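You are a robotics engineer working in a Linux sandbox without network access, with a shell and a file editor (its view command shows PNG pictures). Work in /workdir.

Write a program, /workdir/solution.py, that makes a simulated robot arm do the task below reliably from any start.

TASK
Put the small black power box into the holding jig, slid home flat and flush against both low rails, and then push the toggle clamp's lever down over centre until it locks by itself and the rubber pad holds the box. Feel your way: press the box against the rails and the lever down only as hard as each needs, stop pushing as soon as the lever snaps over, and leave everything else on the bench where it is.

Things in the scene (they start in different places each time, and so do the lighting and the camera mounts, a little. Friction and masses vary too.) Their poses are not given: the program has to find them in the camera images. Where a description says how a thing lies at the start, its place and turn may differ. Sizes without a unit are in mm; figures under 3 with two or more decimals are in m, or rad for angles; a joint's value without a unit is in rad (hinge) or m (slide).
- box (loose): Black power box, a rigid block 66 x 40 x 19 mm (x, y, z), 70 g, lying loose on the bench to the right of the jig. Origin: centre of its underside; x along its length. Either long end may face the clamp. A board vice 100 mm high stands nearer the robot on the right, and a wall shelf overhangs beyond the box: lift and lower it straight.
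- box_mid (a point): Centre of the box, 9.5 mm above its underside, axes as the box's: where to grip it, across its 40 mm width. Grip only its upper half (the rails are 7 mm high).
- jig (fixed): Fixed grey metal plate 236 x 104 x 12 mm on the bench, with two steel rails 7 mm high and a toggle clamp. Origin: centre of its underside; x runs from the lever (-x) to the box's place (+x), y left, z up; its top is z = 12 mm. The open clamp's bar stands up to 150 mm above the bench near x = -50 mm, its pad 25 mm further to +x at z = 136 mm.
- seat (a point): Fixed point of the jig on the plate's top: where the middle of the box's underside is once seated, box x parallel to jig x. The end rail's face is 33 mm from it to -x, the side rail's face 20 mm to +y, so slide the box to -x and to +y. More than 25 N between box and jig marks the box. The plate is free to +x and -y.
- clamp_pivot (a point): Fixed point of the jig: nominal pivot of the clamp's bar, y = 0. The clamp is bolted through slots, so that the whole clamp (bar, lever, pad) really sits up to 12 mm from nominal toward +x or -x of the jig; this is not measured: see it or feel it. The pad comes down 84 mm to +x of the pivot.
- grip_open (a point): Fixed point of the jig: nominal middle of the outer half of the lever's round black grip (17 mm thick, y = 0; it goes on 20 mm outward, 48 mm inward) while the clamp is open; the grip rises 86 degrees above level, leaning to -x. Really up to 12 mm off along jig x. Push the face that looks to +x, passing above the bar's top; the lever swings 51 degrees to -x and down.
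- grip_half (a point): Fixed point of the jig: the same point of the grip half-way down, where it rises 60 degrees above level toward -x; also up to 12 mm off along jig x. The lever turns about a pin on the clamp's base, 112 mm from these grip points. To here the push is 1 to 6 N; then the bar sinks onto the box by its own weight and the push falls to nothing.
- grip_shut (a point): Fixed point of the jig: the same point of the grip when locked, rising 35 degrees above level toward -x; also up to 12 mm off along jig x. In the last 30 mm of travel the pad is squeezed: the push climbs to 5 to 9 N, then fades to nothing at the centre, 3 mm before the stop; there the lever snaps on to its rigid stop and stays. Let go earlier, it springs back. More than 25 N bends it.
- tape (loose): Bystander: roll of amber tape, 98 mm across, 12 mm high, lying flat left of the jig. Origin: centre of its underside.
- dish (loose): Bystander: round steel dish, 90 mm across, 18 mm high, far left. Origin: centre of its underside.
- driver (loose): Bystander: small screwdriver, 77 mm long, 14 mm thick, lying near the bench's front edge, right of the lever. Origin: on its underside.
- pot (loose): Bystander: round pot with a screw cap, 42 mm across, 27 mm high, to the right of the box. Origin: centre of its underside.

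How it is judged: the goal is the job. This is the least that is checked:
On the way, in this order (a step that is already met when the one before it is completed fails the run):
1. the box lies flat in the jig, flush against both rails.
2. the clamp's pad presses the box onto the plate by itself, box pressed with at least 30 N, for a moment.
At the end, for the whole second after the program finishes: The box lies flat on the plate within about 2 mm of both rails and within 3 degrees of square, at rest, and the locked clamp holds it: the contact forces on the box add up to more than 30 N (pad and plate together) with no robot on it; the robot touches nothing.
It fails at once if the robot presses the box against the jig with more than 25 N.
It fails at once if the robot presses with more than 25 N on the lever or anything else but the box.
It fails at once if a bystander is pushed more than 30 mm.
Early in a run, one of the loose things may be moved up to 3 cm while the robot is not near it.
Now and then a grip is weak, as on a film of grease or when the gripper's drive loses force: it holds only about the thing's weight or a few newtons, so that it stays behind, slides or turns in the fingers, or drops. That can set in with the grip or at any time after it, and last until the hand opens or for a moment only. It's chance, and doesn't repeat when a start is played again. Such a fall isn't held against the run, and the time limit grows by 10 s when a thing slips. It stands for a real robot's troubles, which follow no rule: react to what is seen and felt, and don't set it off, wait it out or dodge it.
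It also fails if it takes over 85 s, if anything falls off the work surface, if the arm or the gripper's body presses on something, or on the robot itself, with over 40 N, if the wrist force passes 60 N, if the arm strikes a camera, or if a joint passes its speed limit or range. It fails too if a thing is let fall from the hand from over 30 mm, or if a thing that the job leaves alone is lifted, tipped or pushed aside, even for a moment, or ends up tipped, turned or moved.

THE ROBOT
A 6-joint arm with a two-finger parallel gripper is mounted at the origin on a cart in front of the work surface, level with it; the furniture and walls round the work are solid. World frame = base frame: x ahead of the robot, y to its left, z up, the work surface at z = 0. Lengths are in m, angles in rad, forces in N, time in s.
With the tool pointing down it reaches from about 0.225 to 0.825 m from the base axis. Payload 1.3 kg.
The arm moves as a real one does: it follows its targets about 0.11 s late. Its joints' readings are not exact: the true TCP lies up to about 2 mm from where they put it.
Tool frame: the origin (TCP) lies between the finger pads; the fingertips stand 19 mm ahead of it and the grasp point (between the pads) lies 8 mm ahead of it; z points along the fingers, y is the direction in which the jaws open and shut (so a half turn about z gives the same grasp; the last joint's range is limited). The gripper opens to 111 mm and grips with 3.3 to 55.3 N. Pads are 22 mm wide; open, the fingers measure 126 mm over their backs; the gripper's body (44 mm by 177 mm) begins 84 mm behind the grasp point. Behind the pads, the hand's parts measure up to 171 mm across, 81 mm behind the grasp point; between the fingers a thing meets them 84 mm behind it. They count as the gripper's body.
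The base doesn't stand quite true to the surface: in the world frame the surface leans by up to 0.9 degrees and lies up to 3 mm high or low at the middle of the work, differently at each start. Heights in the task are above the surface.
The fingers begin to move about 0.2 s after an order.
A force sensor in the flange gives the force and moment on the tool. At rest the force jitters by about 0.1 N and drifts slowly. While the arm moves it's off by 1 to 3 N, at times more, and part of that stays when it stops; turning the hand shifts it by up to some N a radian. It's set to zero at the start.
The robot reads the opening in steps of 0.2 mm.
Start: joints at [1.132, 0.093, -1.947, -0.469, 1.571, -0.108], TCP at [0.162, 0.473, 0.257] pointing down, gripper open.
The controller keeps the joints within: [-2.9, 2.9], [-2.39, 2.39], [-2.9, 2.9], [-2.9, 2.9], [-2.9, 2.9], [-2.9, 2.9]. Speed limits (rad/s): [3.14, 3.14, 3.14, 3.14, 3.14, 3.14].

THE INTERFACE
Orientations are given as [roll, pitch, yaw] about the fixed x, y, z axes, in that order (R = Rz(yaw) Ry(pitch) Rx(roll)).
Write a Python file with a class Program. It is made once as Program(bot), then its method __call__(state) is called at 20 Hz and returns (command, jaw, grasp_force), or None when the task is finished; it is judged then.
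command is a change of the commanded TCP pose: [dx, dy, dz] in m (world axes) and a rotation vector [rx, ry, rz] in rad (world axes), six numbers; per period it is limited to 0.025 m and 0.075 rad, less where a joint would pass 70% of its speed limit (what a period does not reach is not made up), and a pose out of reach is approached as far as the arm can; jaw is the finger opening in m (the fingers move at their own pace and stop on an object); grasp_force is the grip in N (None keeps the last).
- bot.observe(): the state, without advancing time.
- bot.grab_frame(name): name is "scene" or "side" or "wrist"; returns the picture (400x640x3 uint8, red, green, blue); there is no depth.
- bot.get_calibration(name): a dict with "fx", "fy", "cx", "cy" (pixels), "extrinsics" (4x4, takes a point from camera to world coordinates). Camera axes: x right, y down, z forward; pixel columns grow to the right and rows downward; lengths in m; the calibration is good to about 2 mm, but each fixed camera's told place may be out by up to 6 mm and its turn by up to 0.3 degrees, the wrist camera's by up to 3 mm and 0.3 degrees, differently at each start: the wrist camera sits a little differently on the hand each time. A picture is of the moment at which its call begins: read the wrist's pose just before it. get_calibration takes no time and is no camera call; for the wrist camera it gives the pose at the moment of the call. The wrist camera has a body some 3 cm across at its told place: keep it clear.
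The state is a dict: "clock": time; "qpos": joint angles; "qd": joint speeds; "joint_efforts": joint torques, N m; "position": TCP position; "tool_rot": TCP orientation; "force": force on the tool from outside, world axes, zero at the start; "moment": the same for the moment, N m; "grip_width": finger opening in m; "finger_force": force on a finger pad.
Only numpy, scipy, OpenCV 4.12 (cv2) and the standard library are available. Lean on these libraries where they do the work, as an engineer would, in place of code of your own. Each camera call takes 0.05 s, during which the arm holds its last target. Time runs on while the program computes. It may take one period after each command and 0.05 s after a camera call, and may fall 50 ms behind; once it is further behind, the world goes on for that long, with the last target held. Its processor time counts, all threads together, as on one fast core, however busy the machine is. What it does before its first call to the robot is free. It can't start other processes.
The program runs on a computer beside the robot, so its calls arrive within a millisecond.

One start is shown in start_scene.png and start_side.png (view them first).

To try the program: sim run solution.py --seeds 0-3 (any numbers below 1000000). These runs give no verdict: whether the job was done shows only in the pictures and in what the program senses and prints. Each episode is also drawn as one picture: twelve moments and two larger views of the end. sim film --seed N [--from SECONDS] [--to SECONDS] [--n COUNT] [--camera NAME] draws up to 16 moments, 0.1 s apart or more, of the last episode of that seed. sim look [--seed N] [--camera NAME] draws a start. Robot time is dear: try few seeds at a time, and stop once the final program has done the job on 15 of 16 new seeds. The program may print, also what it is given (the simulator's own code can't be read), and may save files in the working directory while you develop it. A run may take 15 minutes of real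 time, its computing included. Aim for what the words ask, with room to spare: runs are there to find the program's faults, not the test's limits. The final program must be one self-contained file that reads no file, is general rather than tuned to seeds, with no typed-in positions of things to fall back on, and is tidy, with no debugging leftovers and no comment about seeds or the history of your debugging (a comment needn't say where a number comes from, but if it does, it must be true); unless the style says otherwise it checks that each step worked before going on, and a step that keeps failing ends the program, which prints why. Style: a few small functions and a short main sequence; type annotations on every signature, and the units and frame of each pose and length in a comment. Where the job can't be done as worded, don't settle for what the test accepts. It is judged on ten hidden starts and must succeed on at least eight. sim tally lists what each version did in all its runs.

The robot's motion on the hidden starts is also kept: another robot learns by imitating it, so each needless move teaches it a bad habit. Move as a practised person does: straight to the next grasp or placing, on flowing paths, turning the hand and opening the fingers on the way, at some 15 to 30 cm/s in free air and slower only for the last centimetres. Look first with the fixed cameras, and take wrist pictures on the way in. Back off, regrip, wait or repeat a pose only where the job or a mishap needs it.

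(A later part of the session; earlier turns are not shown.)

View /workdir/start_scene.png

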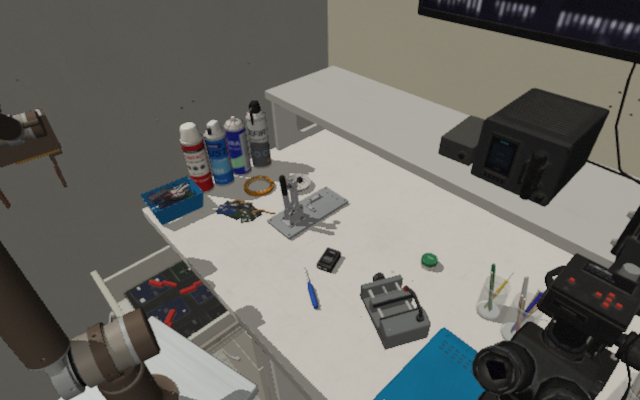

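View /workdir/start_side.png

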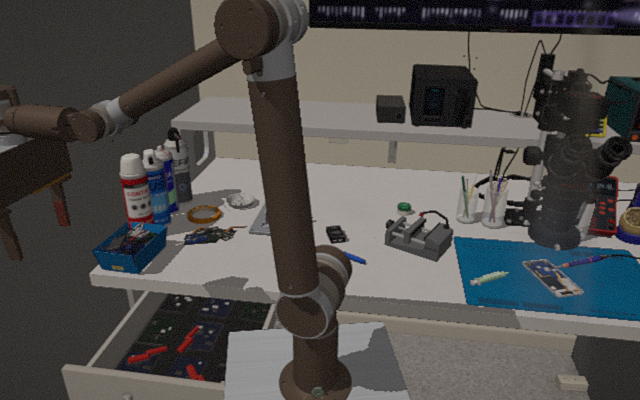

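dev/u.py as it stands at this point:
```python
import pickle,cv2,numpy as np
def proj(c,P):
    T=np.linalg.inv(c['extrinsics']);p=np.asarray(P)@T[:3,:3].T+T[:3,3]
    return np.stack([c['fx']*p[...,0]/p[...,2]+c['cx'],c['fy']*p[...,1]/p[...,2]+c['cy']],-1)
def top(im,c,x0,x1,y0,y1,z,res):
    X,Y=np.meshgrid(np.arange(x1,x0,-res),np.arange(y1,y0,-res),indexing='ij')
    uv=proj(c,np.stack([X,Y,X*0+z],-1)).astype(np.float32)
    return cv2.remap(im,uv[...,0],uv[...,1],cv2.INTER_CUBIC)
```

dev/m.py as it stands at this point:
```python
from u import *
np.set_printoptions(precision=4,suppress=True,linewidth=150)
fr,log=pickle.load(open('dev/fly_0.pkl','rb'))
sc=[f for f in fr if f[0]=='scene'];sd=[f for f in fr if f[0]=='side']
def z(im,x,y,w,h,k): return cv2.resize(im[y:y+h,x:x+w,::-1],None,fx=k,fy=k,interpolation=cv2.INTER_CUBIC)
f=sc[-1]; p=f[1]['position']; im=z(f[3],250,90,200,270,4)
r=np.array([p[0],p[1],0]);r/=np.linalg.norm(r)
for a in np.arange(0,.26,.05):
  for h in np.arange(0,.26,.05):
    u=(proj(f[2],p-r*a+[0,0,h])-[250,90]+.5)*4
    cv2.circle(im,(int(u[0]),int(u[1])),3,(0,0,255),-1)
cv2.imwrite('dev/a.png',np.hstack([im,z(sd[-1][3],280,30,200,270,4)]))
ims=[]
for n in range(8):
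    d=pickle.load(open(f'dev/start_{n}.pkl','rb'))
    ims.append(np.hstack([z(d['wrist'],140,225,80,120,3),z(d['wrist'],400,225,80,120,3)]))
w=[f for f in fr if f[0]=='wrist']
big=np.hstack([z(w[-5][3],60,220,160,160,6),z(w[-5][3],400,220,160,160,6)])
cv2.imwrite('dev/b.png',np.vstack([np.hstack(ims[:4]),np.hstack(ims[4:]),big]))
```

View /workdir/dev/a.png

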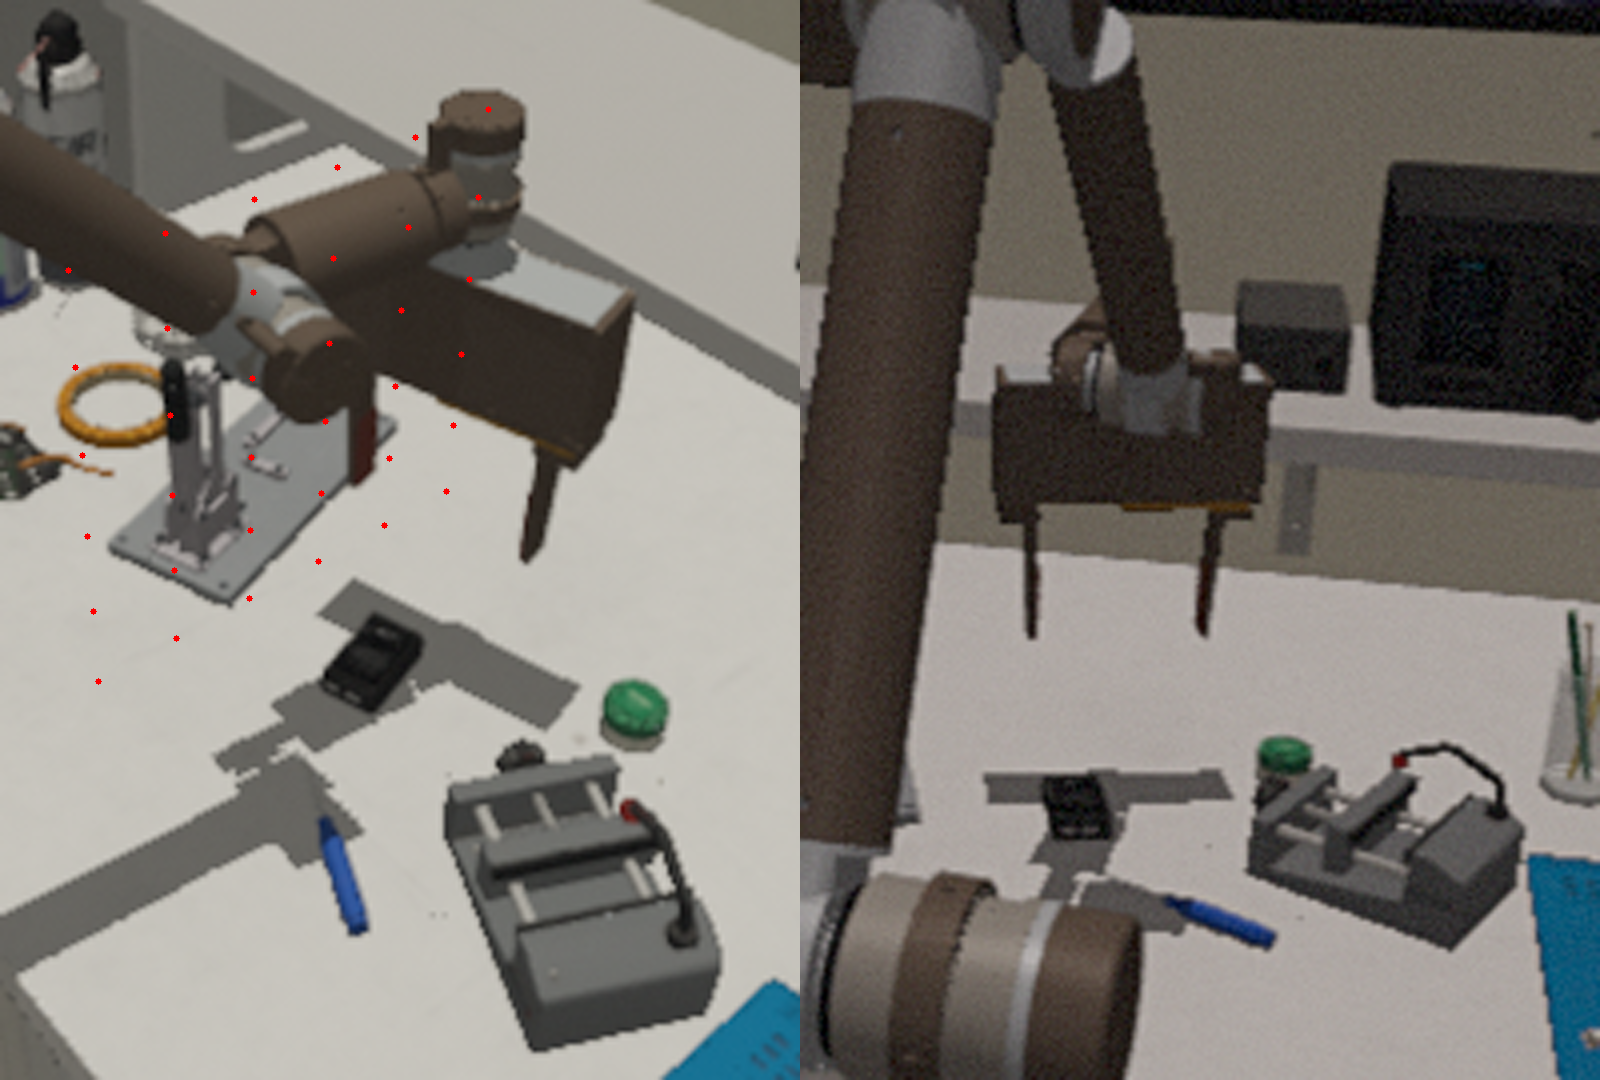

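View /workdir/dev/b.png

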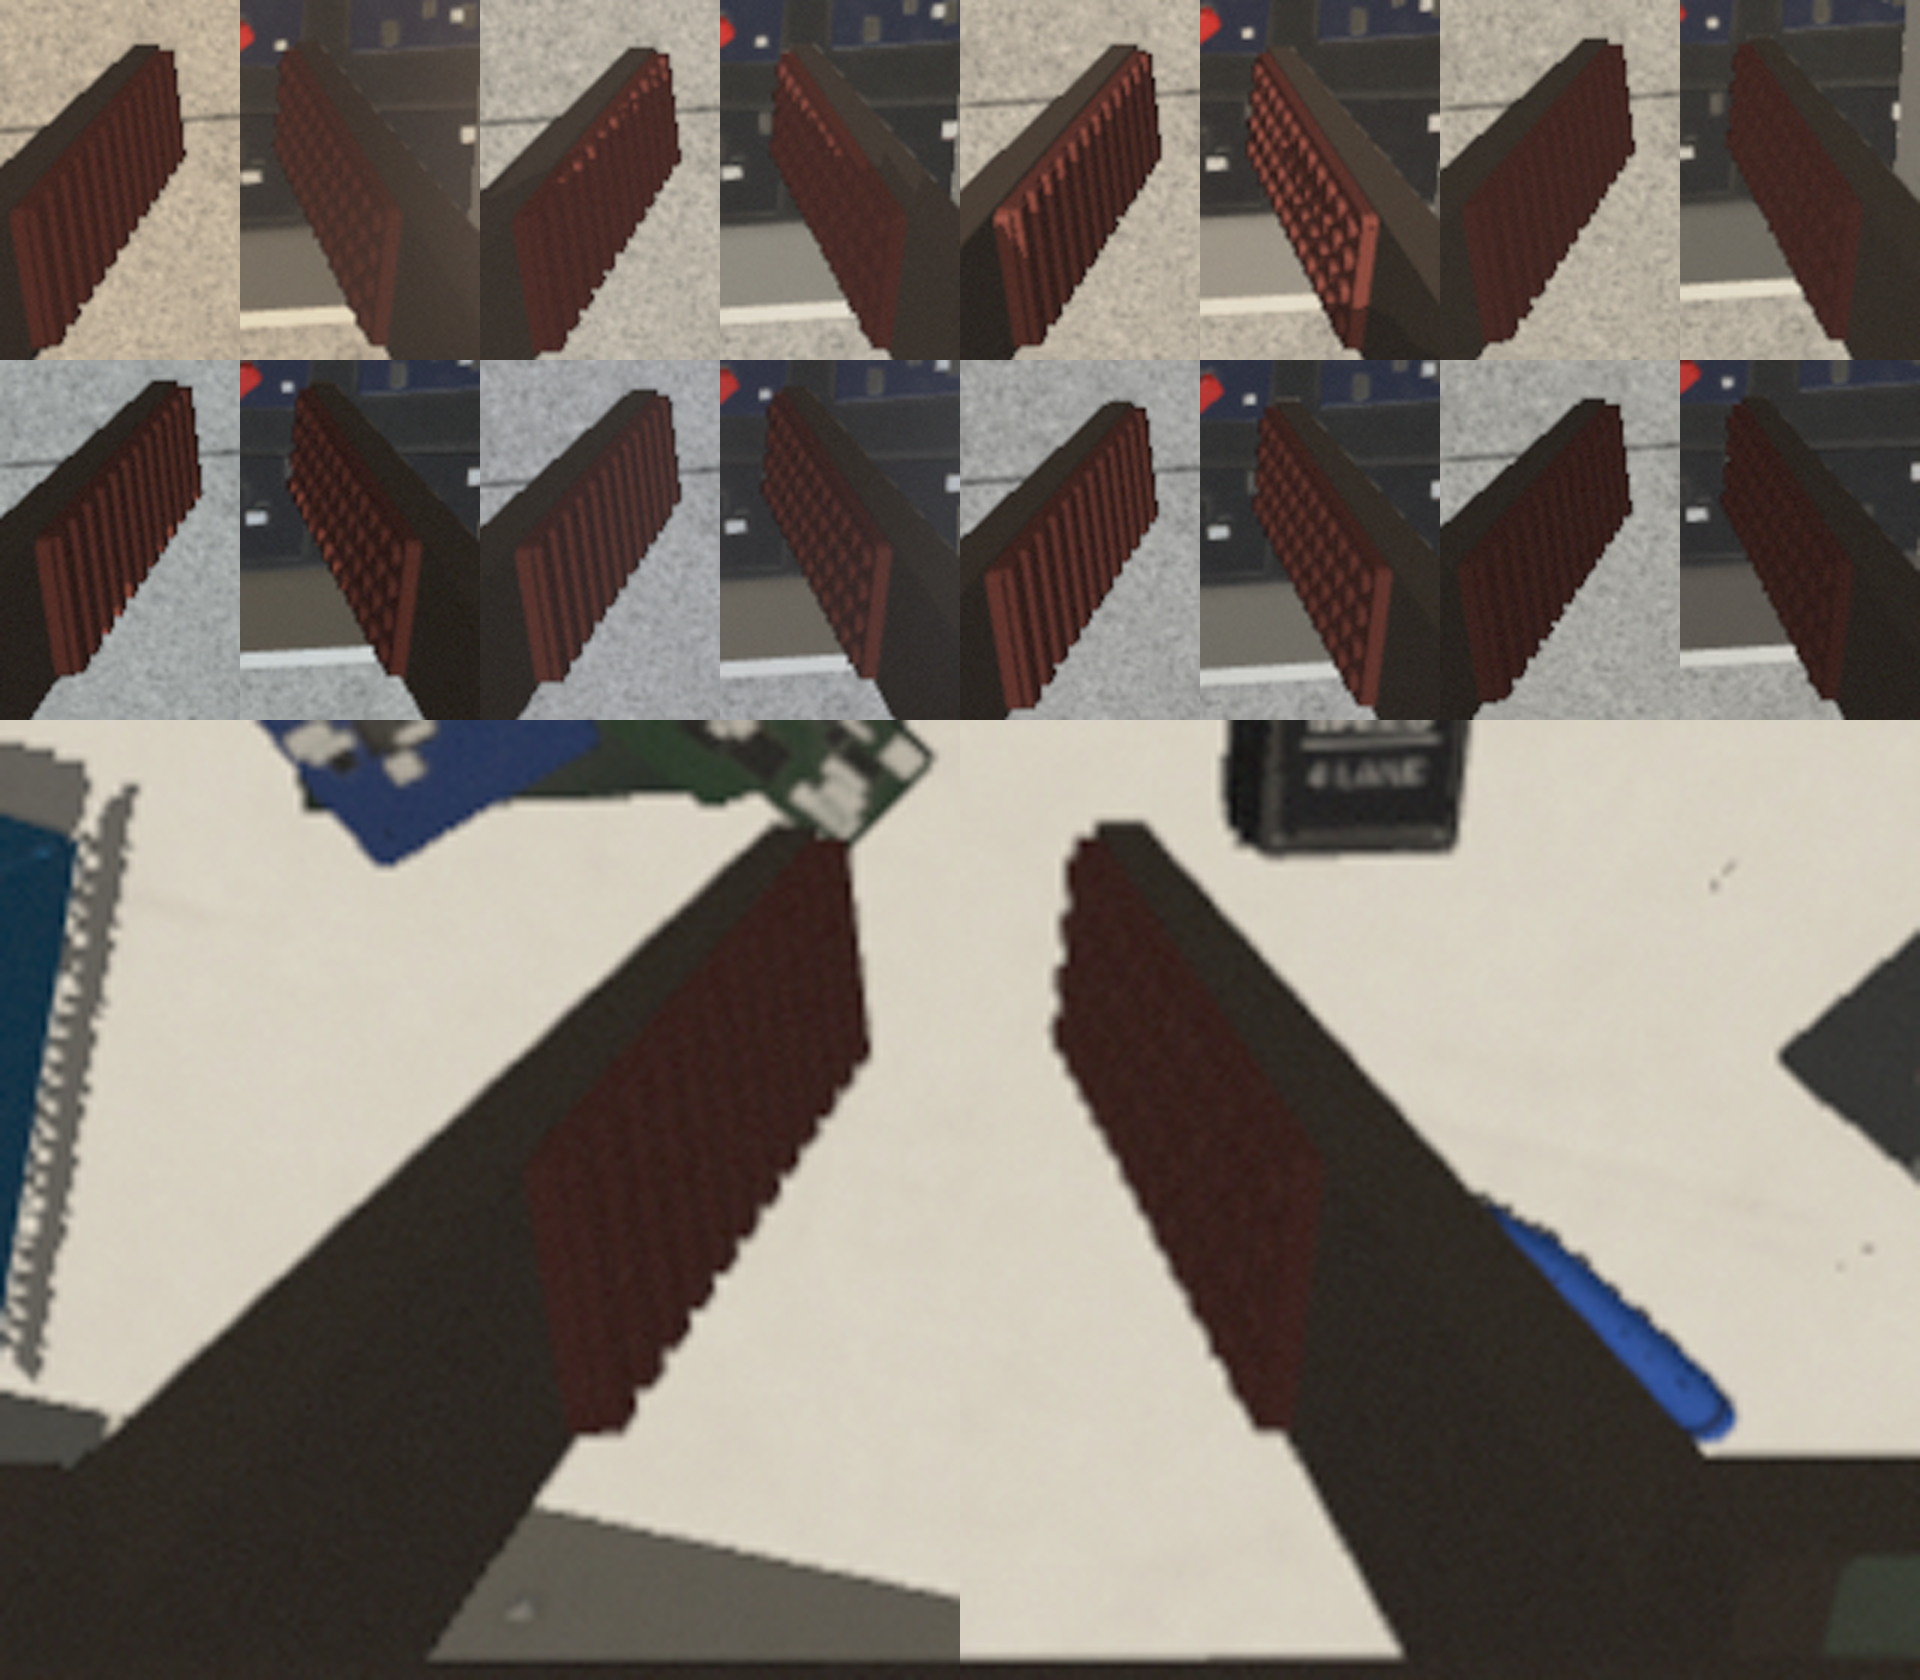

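```bash
cd /workdir; cat > dev/m.py <<'E'
from u import *
from scipy.optimize import least_squares
from scipy.spatial.transform import Rotation as R
np.set_printoptions(precision=2,suppress=True,linewidth=150)
fr,log=pickle.load(open('dev/fly_0.pkl','rb'))
w=[f for f in fr if f[0]=='wrist']
L=np.array([[110,44,12],[110,-44,12],[-110,44,12],[-110,-44,12],[98,22,12],[98,0,12],[98,-22,12],[6,12,19],[6,-12,19],[28,24,19],[65,24,19]])*1e-3
def W(p,P): return R.from_rotvec(p[3:6]).apply(P)+p[:3]
p0=np.array([.6355,.0435,0,0,0,.047])
obs=[]
for k,f in enumerate(w):
    g=f[3].astype(np.float32).mean(2); bh=cv2.morphologyEx(np.log(g+5),cv2.MORPH_BLACKHAT,np.ones((9,9)))
    for i,u in enumerate(proj(f[2],W(p0,L))):
        if k<2 or k==8 or not(8<u[0]<630 and 8<u[1]<390): continue
        for it in range(5):
            pa=cv2.getRectSubPix(bh,(9,9),tuple(map(float,u))); yy,xx=np.mgrid[-4:5,-4:5]; m=np.maximum(pa-.4*pa.max(),0)*(xx**2+yy**2<17)
            if m.sum()==0: break
            u=u+[(m*xx).sum()/m.sum(),(m*yy).sum()/m.sum()]
        if pa.max()>.15: obs.append((k,i,u))
def res(x):
    LL=L+x[6:].reshape(-1,3)
    return np.r_[np.concatenate([proj(w[k][2],W(x[:6],LL[i]))-u for k,i,u in obs]),x[6:]*100,x[6:18]*1000]
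r=least_squares(res,np.r_[p0,np.zeros(33)],loss='cauchy',f_scale=.5,x_scale=.001)
print(r.x[:6]*1000);print((L+r.x[6:].reshape(-1,3))*1000)
for k in range(10): print(k,[ (i,tuple(np.round(r.fun[2*j:2*j+2],1))) for j,(kk,i,u) in enumerate(obs) if kk==k].__repr__().replace('np.float64',''))
p=r.x[:6]; np.save('dev/p0.npy',p)
def view(f,P):
    uv=proj(f[2],W(p,P)).astype(np.float32); return cv2.remap(f[3],uv[...,0],uv[...,1],cv2.INTER_CUBIC)[...,::-1].copy()
ims=[]
for f,z in ((w[5],.012),(w[5],.019),(w[7],.019)):
    X,Y=np.meshgrid(np.arange(.125,-.125,-.0002),np.arange(.06,-.06,-.0002),indexing='ij'); im=view(f,np.stack([X,Y,X*0+z],-1))
    for x in (118,-118,10,2): cv2.line(im,(0,int((125-x)*5)),(600,int((125-x)*5)),(0,0,255))
    for y in (52,-52,20,28): cv2.line(im,(int((60-y)*5),0),(int((60-y)*5),1250),(0,0,255))
    ims.append(im)
cv2.imwrite('dev/a.png',np.hstack(ims))
ims=[]
for f in (w[0],w[1],w[2],w[8],[f for f in fr if f[0]=='scene'][0]):
    Z,X=np.meshgrid(np.arange(.2,0,-.0003),np.arange(-.12,0,.0003),indexing='ij'); im=view(f,np.stack([X,X*0,Z],-1))
    for z in range(0,200,20): cv2.line(im,(0,int((200-z)/.3)),(600,int((200-z)/.3)),(0,0,255));cv2.putText(im,str(z),(0,int((200-z)/.3)),0,.4,(0,255,0))
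    for x in range(-120,0,20): cv2.line(im,(int((x+120)/.3),0),(int((x+120)/.3),1250),(0,0,255));cv2.putText(im,str(x),(int((x+120)/.3),12),0,.4,(0,255,0))
    ims.append(im)
cv2.imwrite('dev/b.png',np.hstack(ims))
# shelf edge
d=pickle.load(open('dev/start_3.pkl','rb'))
cv2.imwrite('dev/c.png',np.vstack([np.hstack([top(d[c],d[c+'_cal'],.6,1.1,-.5,.5,z,.002) for c in('scene','side')]) for z in (.14,.17,.2)]))
E
python3 dev/m.py
```

View /workdir/dev/a.png

View /workdir/dev/b.png

View /workdir/dev/c.png

```text
[634.64  37.95   2.6    7.8  -14.53  48.76]
[[ 109.93   43.72   11.99]
 [ 109.97  -41.86   12.  ]
 [-110.03   43.89   11.99]
 [-109.88  -41.66   11.99]
 [  97.75   22.76   11.8 ]
 [  97.48    1.07   11.74]
 [  97.78  -20.9    11.58]
 [   7.26   12.73   20.36]
 [   7.48  -11.09   20.42]
 [  28.75   25.35   20.45]
 [  64.75   25.36   19.61]]
0 []
1 []
2 [(2, ((-0.2), (-0.4))), (3, ((2.4), (4.5))), (7, ((0.1), (-1.0))), (8, ((0.2), (-1.2))), (9, ((0.3), (-1.1)))]
3 [(2, ((-0.2), (-0.2))), (3, ((3.7), (1.8))), (7, ((-0.1), (-0.3))), (8, ((-0.1), (-0.5))), (9, ((-0.2), (-0.4))), (10, ((-0.2), (-0.7)))]
4 [(2, ((0.2), (0.1))), (3, ((-0.2), (-0.2))), (4, ((-0.0), (-0.3))), (5, ((0.1), (-0.4))), (6, ((-0.1), (-0.4))), (7, ((-0.1), (-0.1))), (8, ((-0.1), (-0.2))), (9, ((-0.1), (-0.1))), (10, ((0.1), (-0.1)))]
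5 [(0, ((-0.2), (-0.8))), (2, ((-0.0), (0.1))), (3, ((-0.2), (-0.1))), (4, ((-0.1), (-0.4))), (5, ((-0.2), (-0.4))), (6, ((0.0), (-0.2))), (7, ((-0.1), (-0.1))), (8, ((-0.1), (0.0))), (9, ((-0.1), (-0.1))), (10, ((0.0), (-0.0)))]
6 [(0, ((-0.1), (-0.1))), (1, ((0.1), (-0.1))), (2, ((0.2), (0.2))), (3, ((0.4), (-0.8))), (4, ((0.0), (0.2))), (5, ((-0.0), (0.3))), (6, ((-0.0), (0.2))), (7, ((0.1), (0.4))), (8, ((0.0), (0.2))), (9, ((0.1), (0.4))), (10, ((-0.0), (0.1)))]
7 [(0, ((0.1), (0.3))), (1, ((0.0), (0.1))), (3, ((0.0), (0.3))), (4, ((0.1), (0.6))), (5, ((0.2), (0.6))), (6, ((0.1), (0.5))), (7, ((-0.1), (0.7))), (8, ((-0.1), (0.5))), (9, ((-0.3), (0.7))), (10, ((0.1), (0.6)))]
8 []
9 [(3, ((0.1), (0.9))), (7, ((0.2), (2.0))), (8, ((0.2), (1.7))), (9, ((0.3), (1.8)))]
Traceback (most recent call last):
  File "/workdir/dev/m.py", line 31, in <module>
    X,Y=np.meshgrid(np.arange(.125,-.125,-.0002),np.arange(.06,-.06,-.0002),indexing='ij'); im=view(f,np.stack([X,Y,X*0+z],-1))
                                                                                               ~~~~^^^^^^^^^^^^^^^^^^^^^^^^^^^^
  File "/workdir/dev/m.py", line 28, in view
    uv=proj(f[2],W(p,P)).astype(np.float32); return cv2.remap(f[3],uv[...,0],uv[...,1],cv2.INTER_CUBIC)[...,::-1].copy()
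                 ~^^^^^
  File "/workdir/dev/m.py", line 8, in W
    def W(p,P): return R.from_rotvec(p[3:6]).apply(P)+p[:3]
                       ~~~~~~~~~~~~~~~~~~~~~~~~~~~^^^
  File "scipy/spatial/transform/_rotation.pyx", line 2580, in scipy.spatial.transform._rotation.Rotation.apply
ValueError: Expected input of shape (3,) or (P, 3), got (1250, 600, 3).
```

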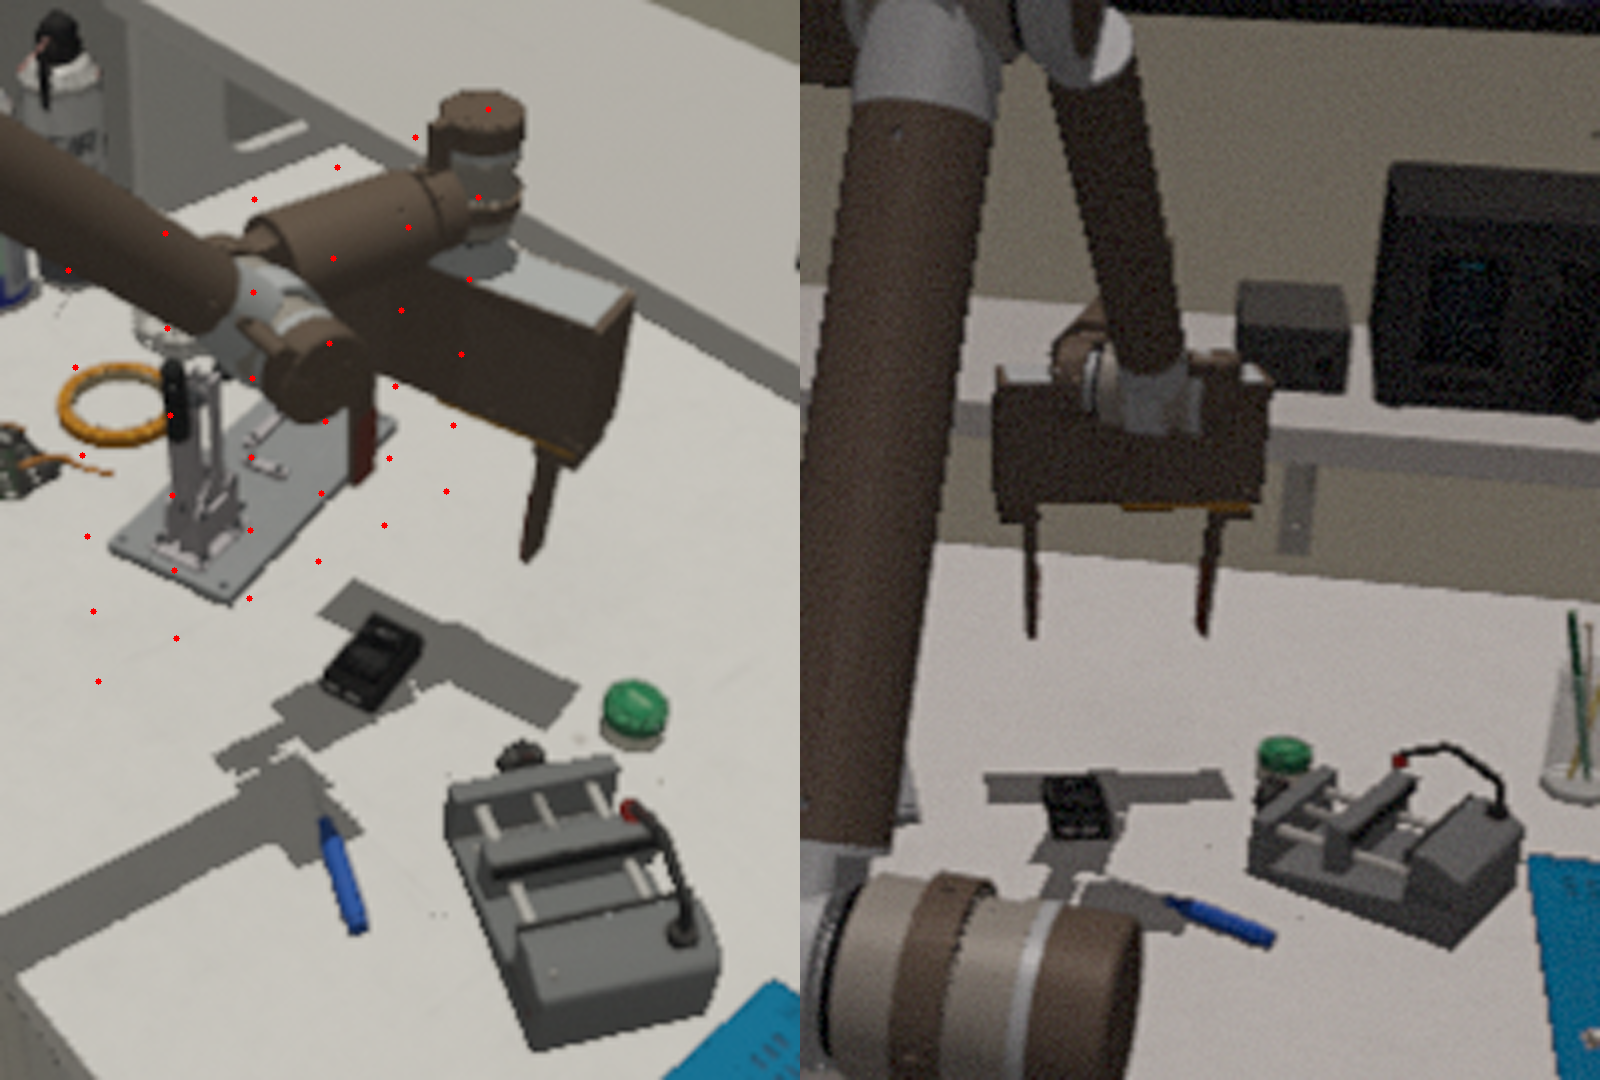

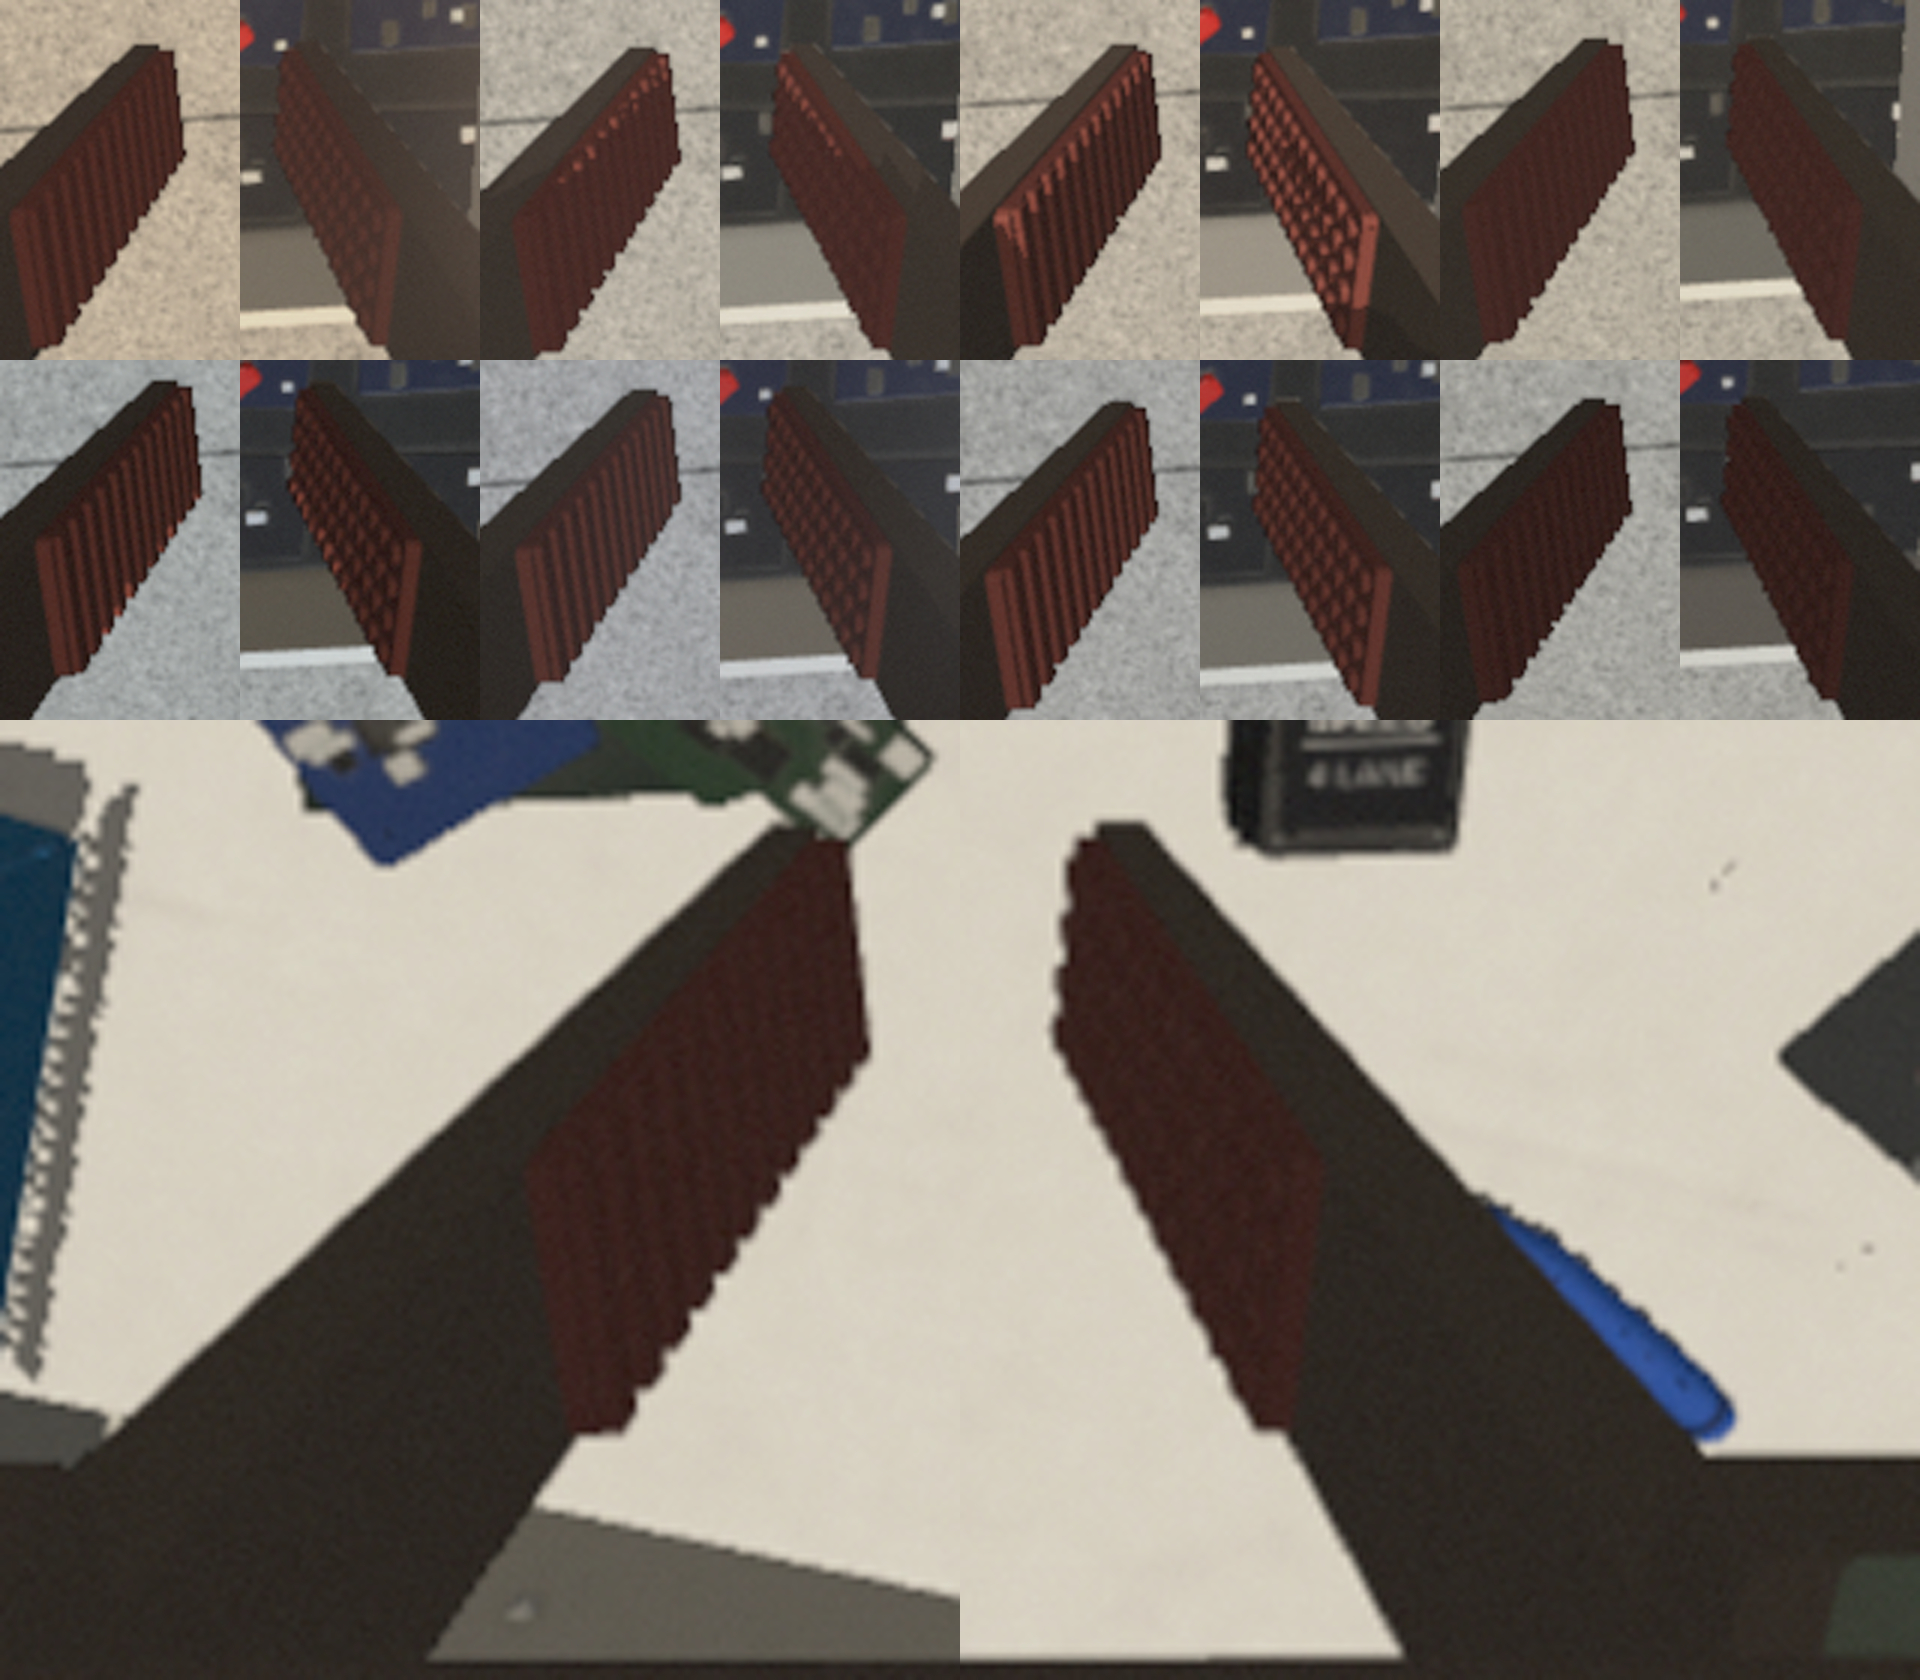

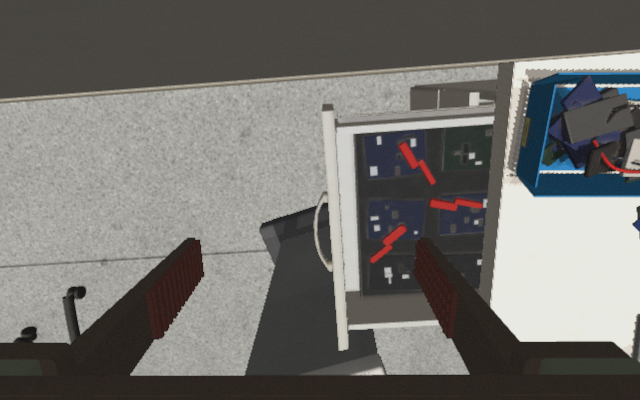

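```bash
cd /workdir; sed -i 's/return R.from_rotvec(p\[3:6\]).apply(P)+p\[:3\]/return P@R.from_rotvec(p[3:6]).as_matrix().T+p[:3]/; s/110,/109,/g; s/44,12/43,12/g; s/^for k in range(10).*//; s/\[6,12,19\],\[6,-12,19\]/[7,12,20],[7,-12,20]/; s/if k<2 or k==8 or/if k<3 or k>=8 or (k==3 and i==3) or/' dev/m.py; python3 dev/m.py && echo ok
```

```text
[634.7   38.9    3.76   6.87  -5.87  48.14]
[[ 109.31   42.79   12.01]
 [ 109.61  -42.8    12.02]
 [-109.3    42.8    12.01]
 [-109.36  -42.8    12.  ]
 [  97.51   21.86   11.52]
 [  97.26    0.17   11.45]
 [  97.58  -21.8    11.28]
 [   6.99   11.73   18.89]
 [   7.18  -12.12   18.97]
 [  28.47   24.38   18.72]
 [  64.45   24.43   19.06]]
ok
```

View /workdir/dev/a.png

View /workdir/dev/b.png

View /workdir/dev/c.png

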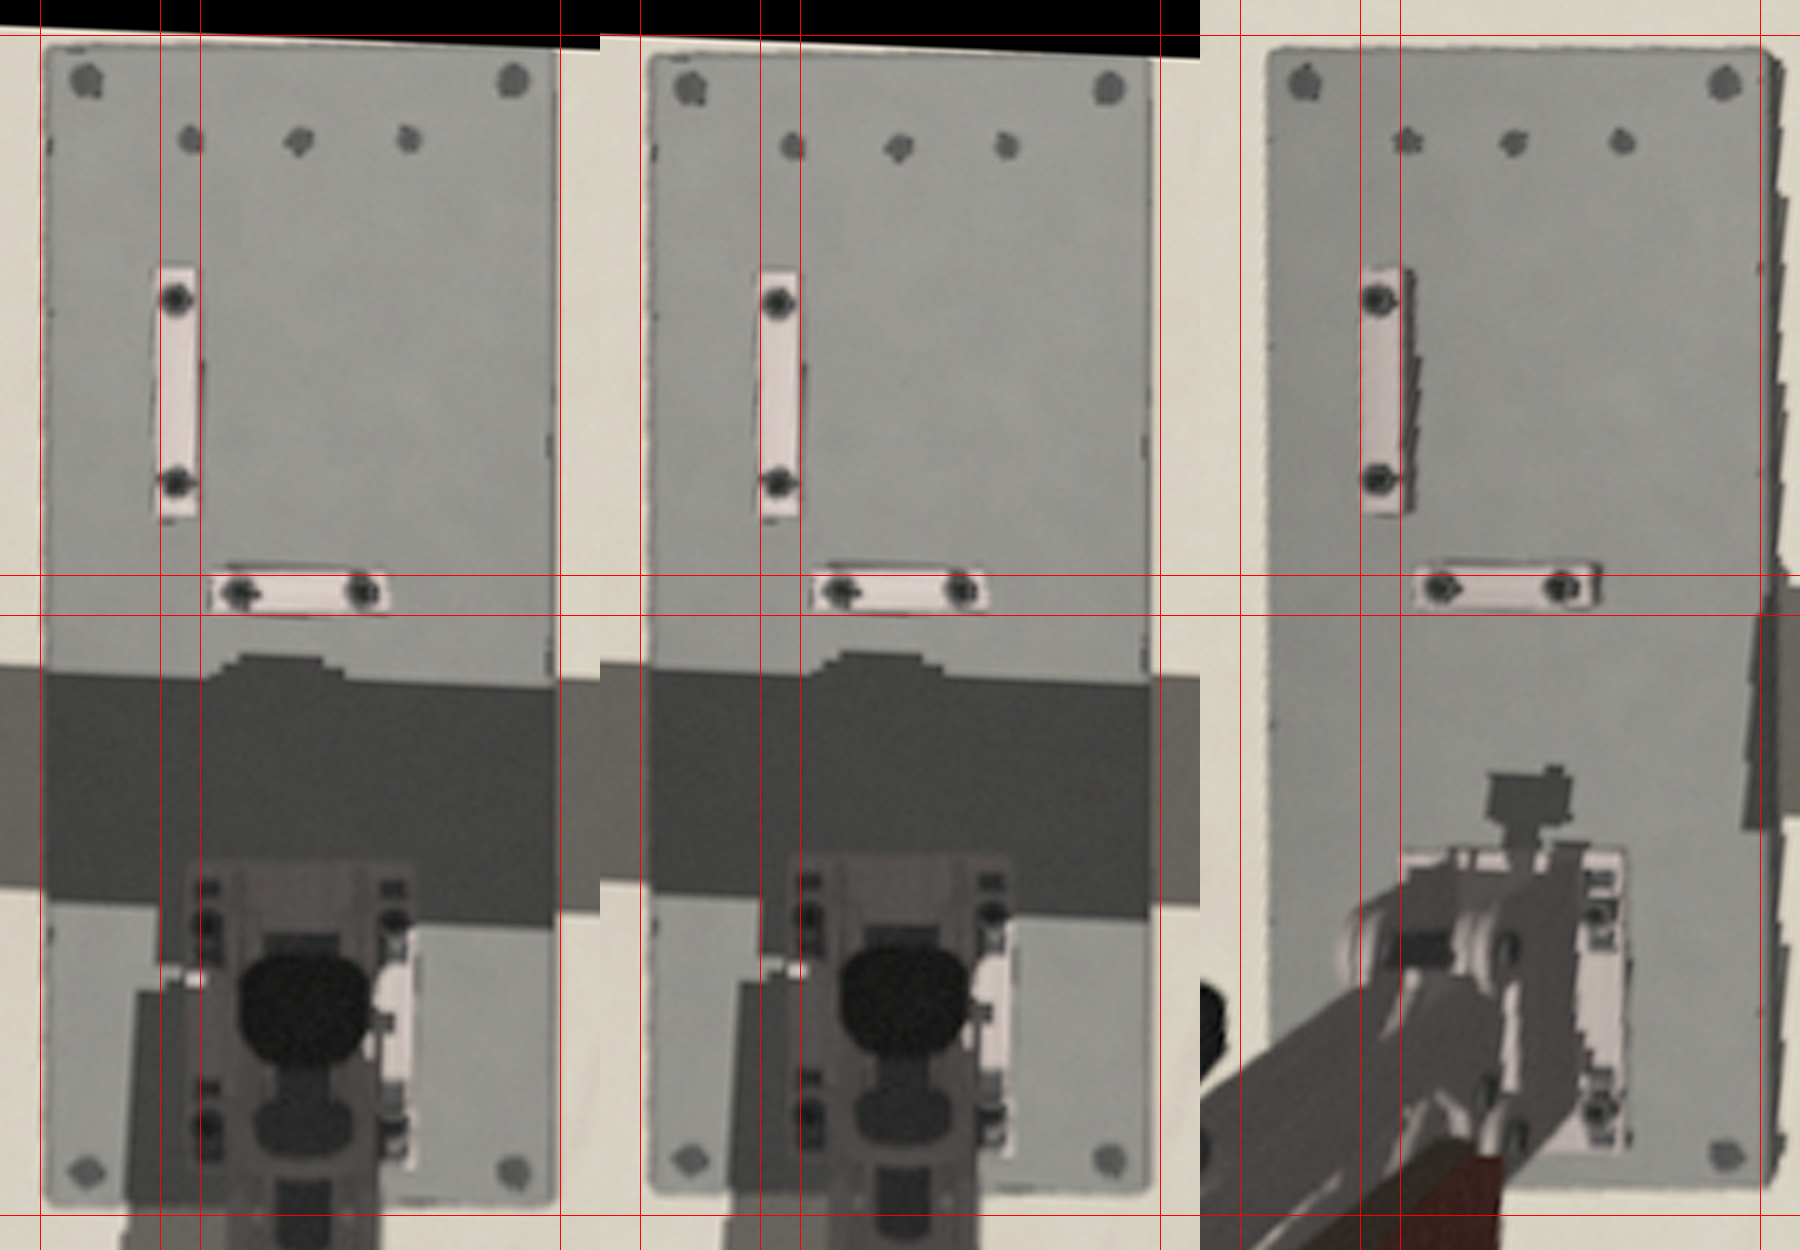

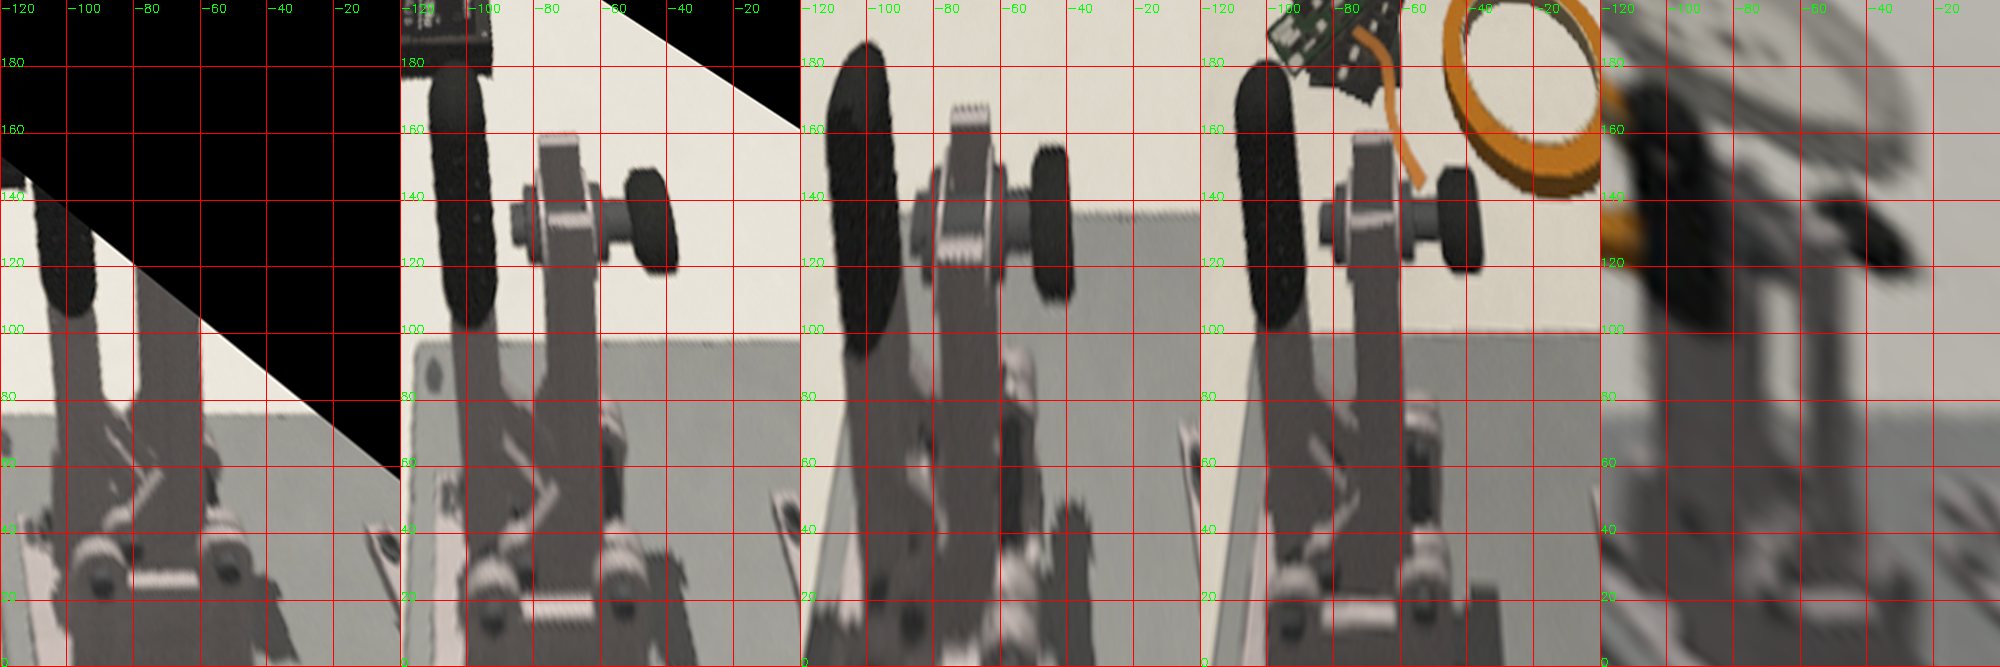

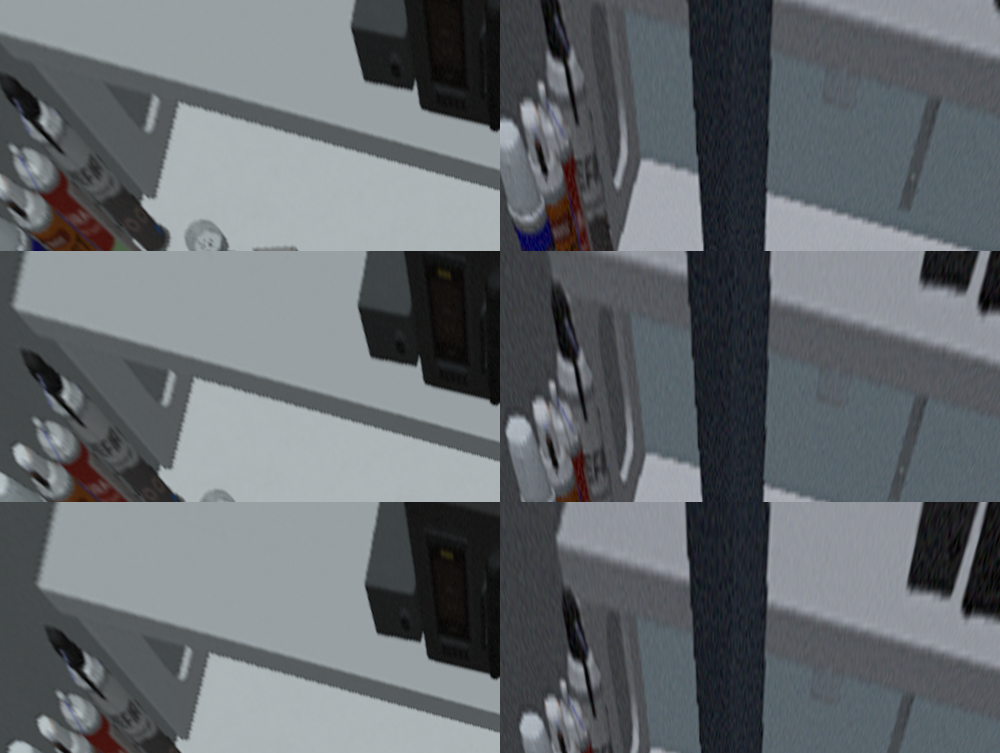

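```bash
cd /workdir; cat > dev/m2.py <<'E'
from u import *
d=pickle.load(open('dev/start_3.pkl','rb'))
fr,log=pickle.load(open('dev/fly_0.pkl','rb'))
w=[f for f in fr if f[0]=='wrist']
rows=[]
for z in (.2,.23,.26):
    r=[top(d[c],d[c+'_cal'],.6,1.,-.4,.5,z,.002) for c in('scene','side')]+[top(f[3],f[2],.6,1.,-.4,.5,z,.002) for f in (w[6],w[7])]
    im=np.hstack(r)[...,::-1].copy()
    for x in (.7,.8,.9): cv2.line(im,(0,int((1-x)/.002)),(2000,int((1-x)/.002)),(0,0,255))
    for k in range(4): cv2.line(im,(250+450*k,0),(250+450*k,200),(0,0,255))
    rows.append(im)
cv2.imwrite('dev/c.png',np.vstack(rows))
E
python3 dev/m2.py
```

View /workdir/dev/c.png

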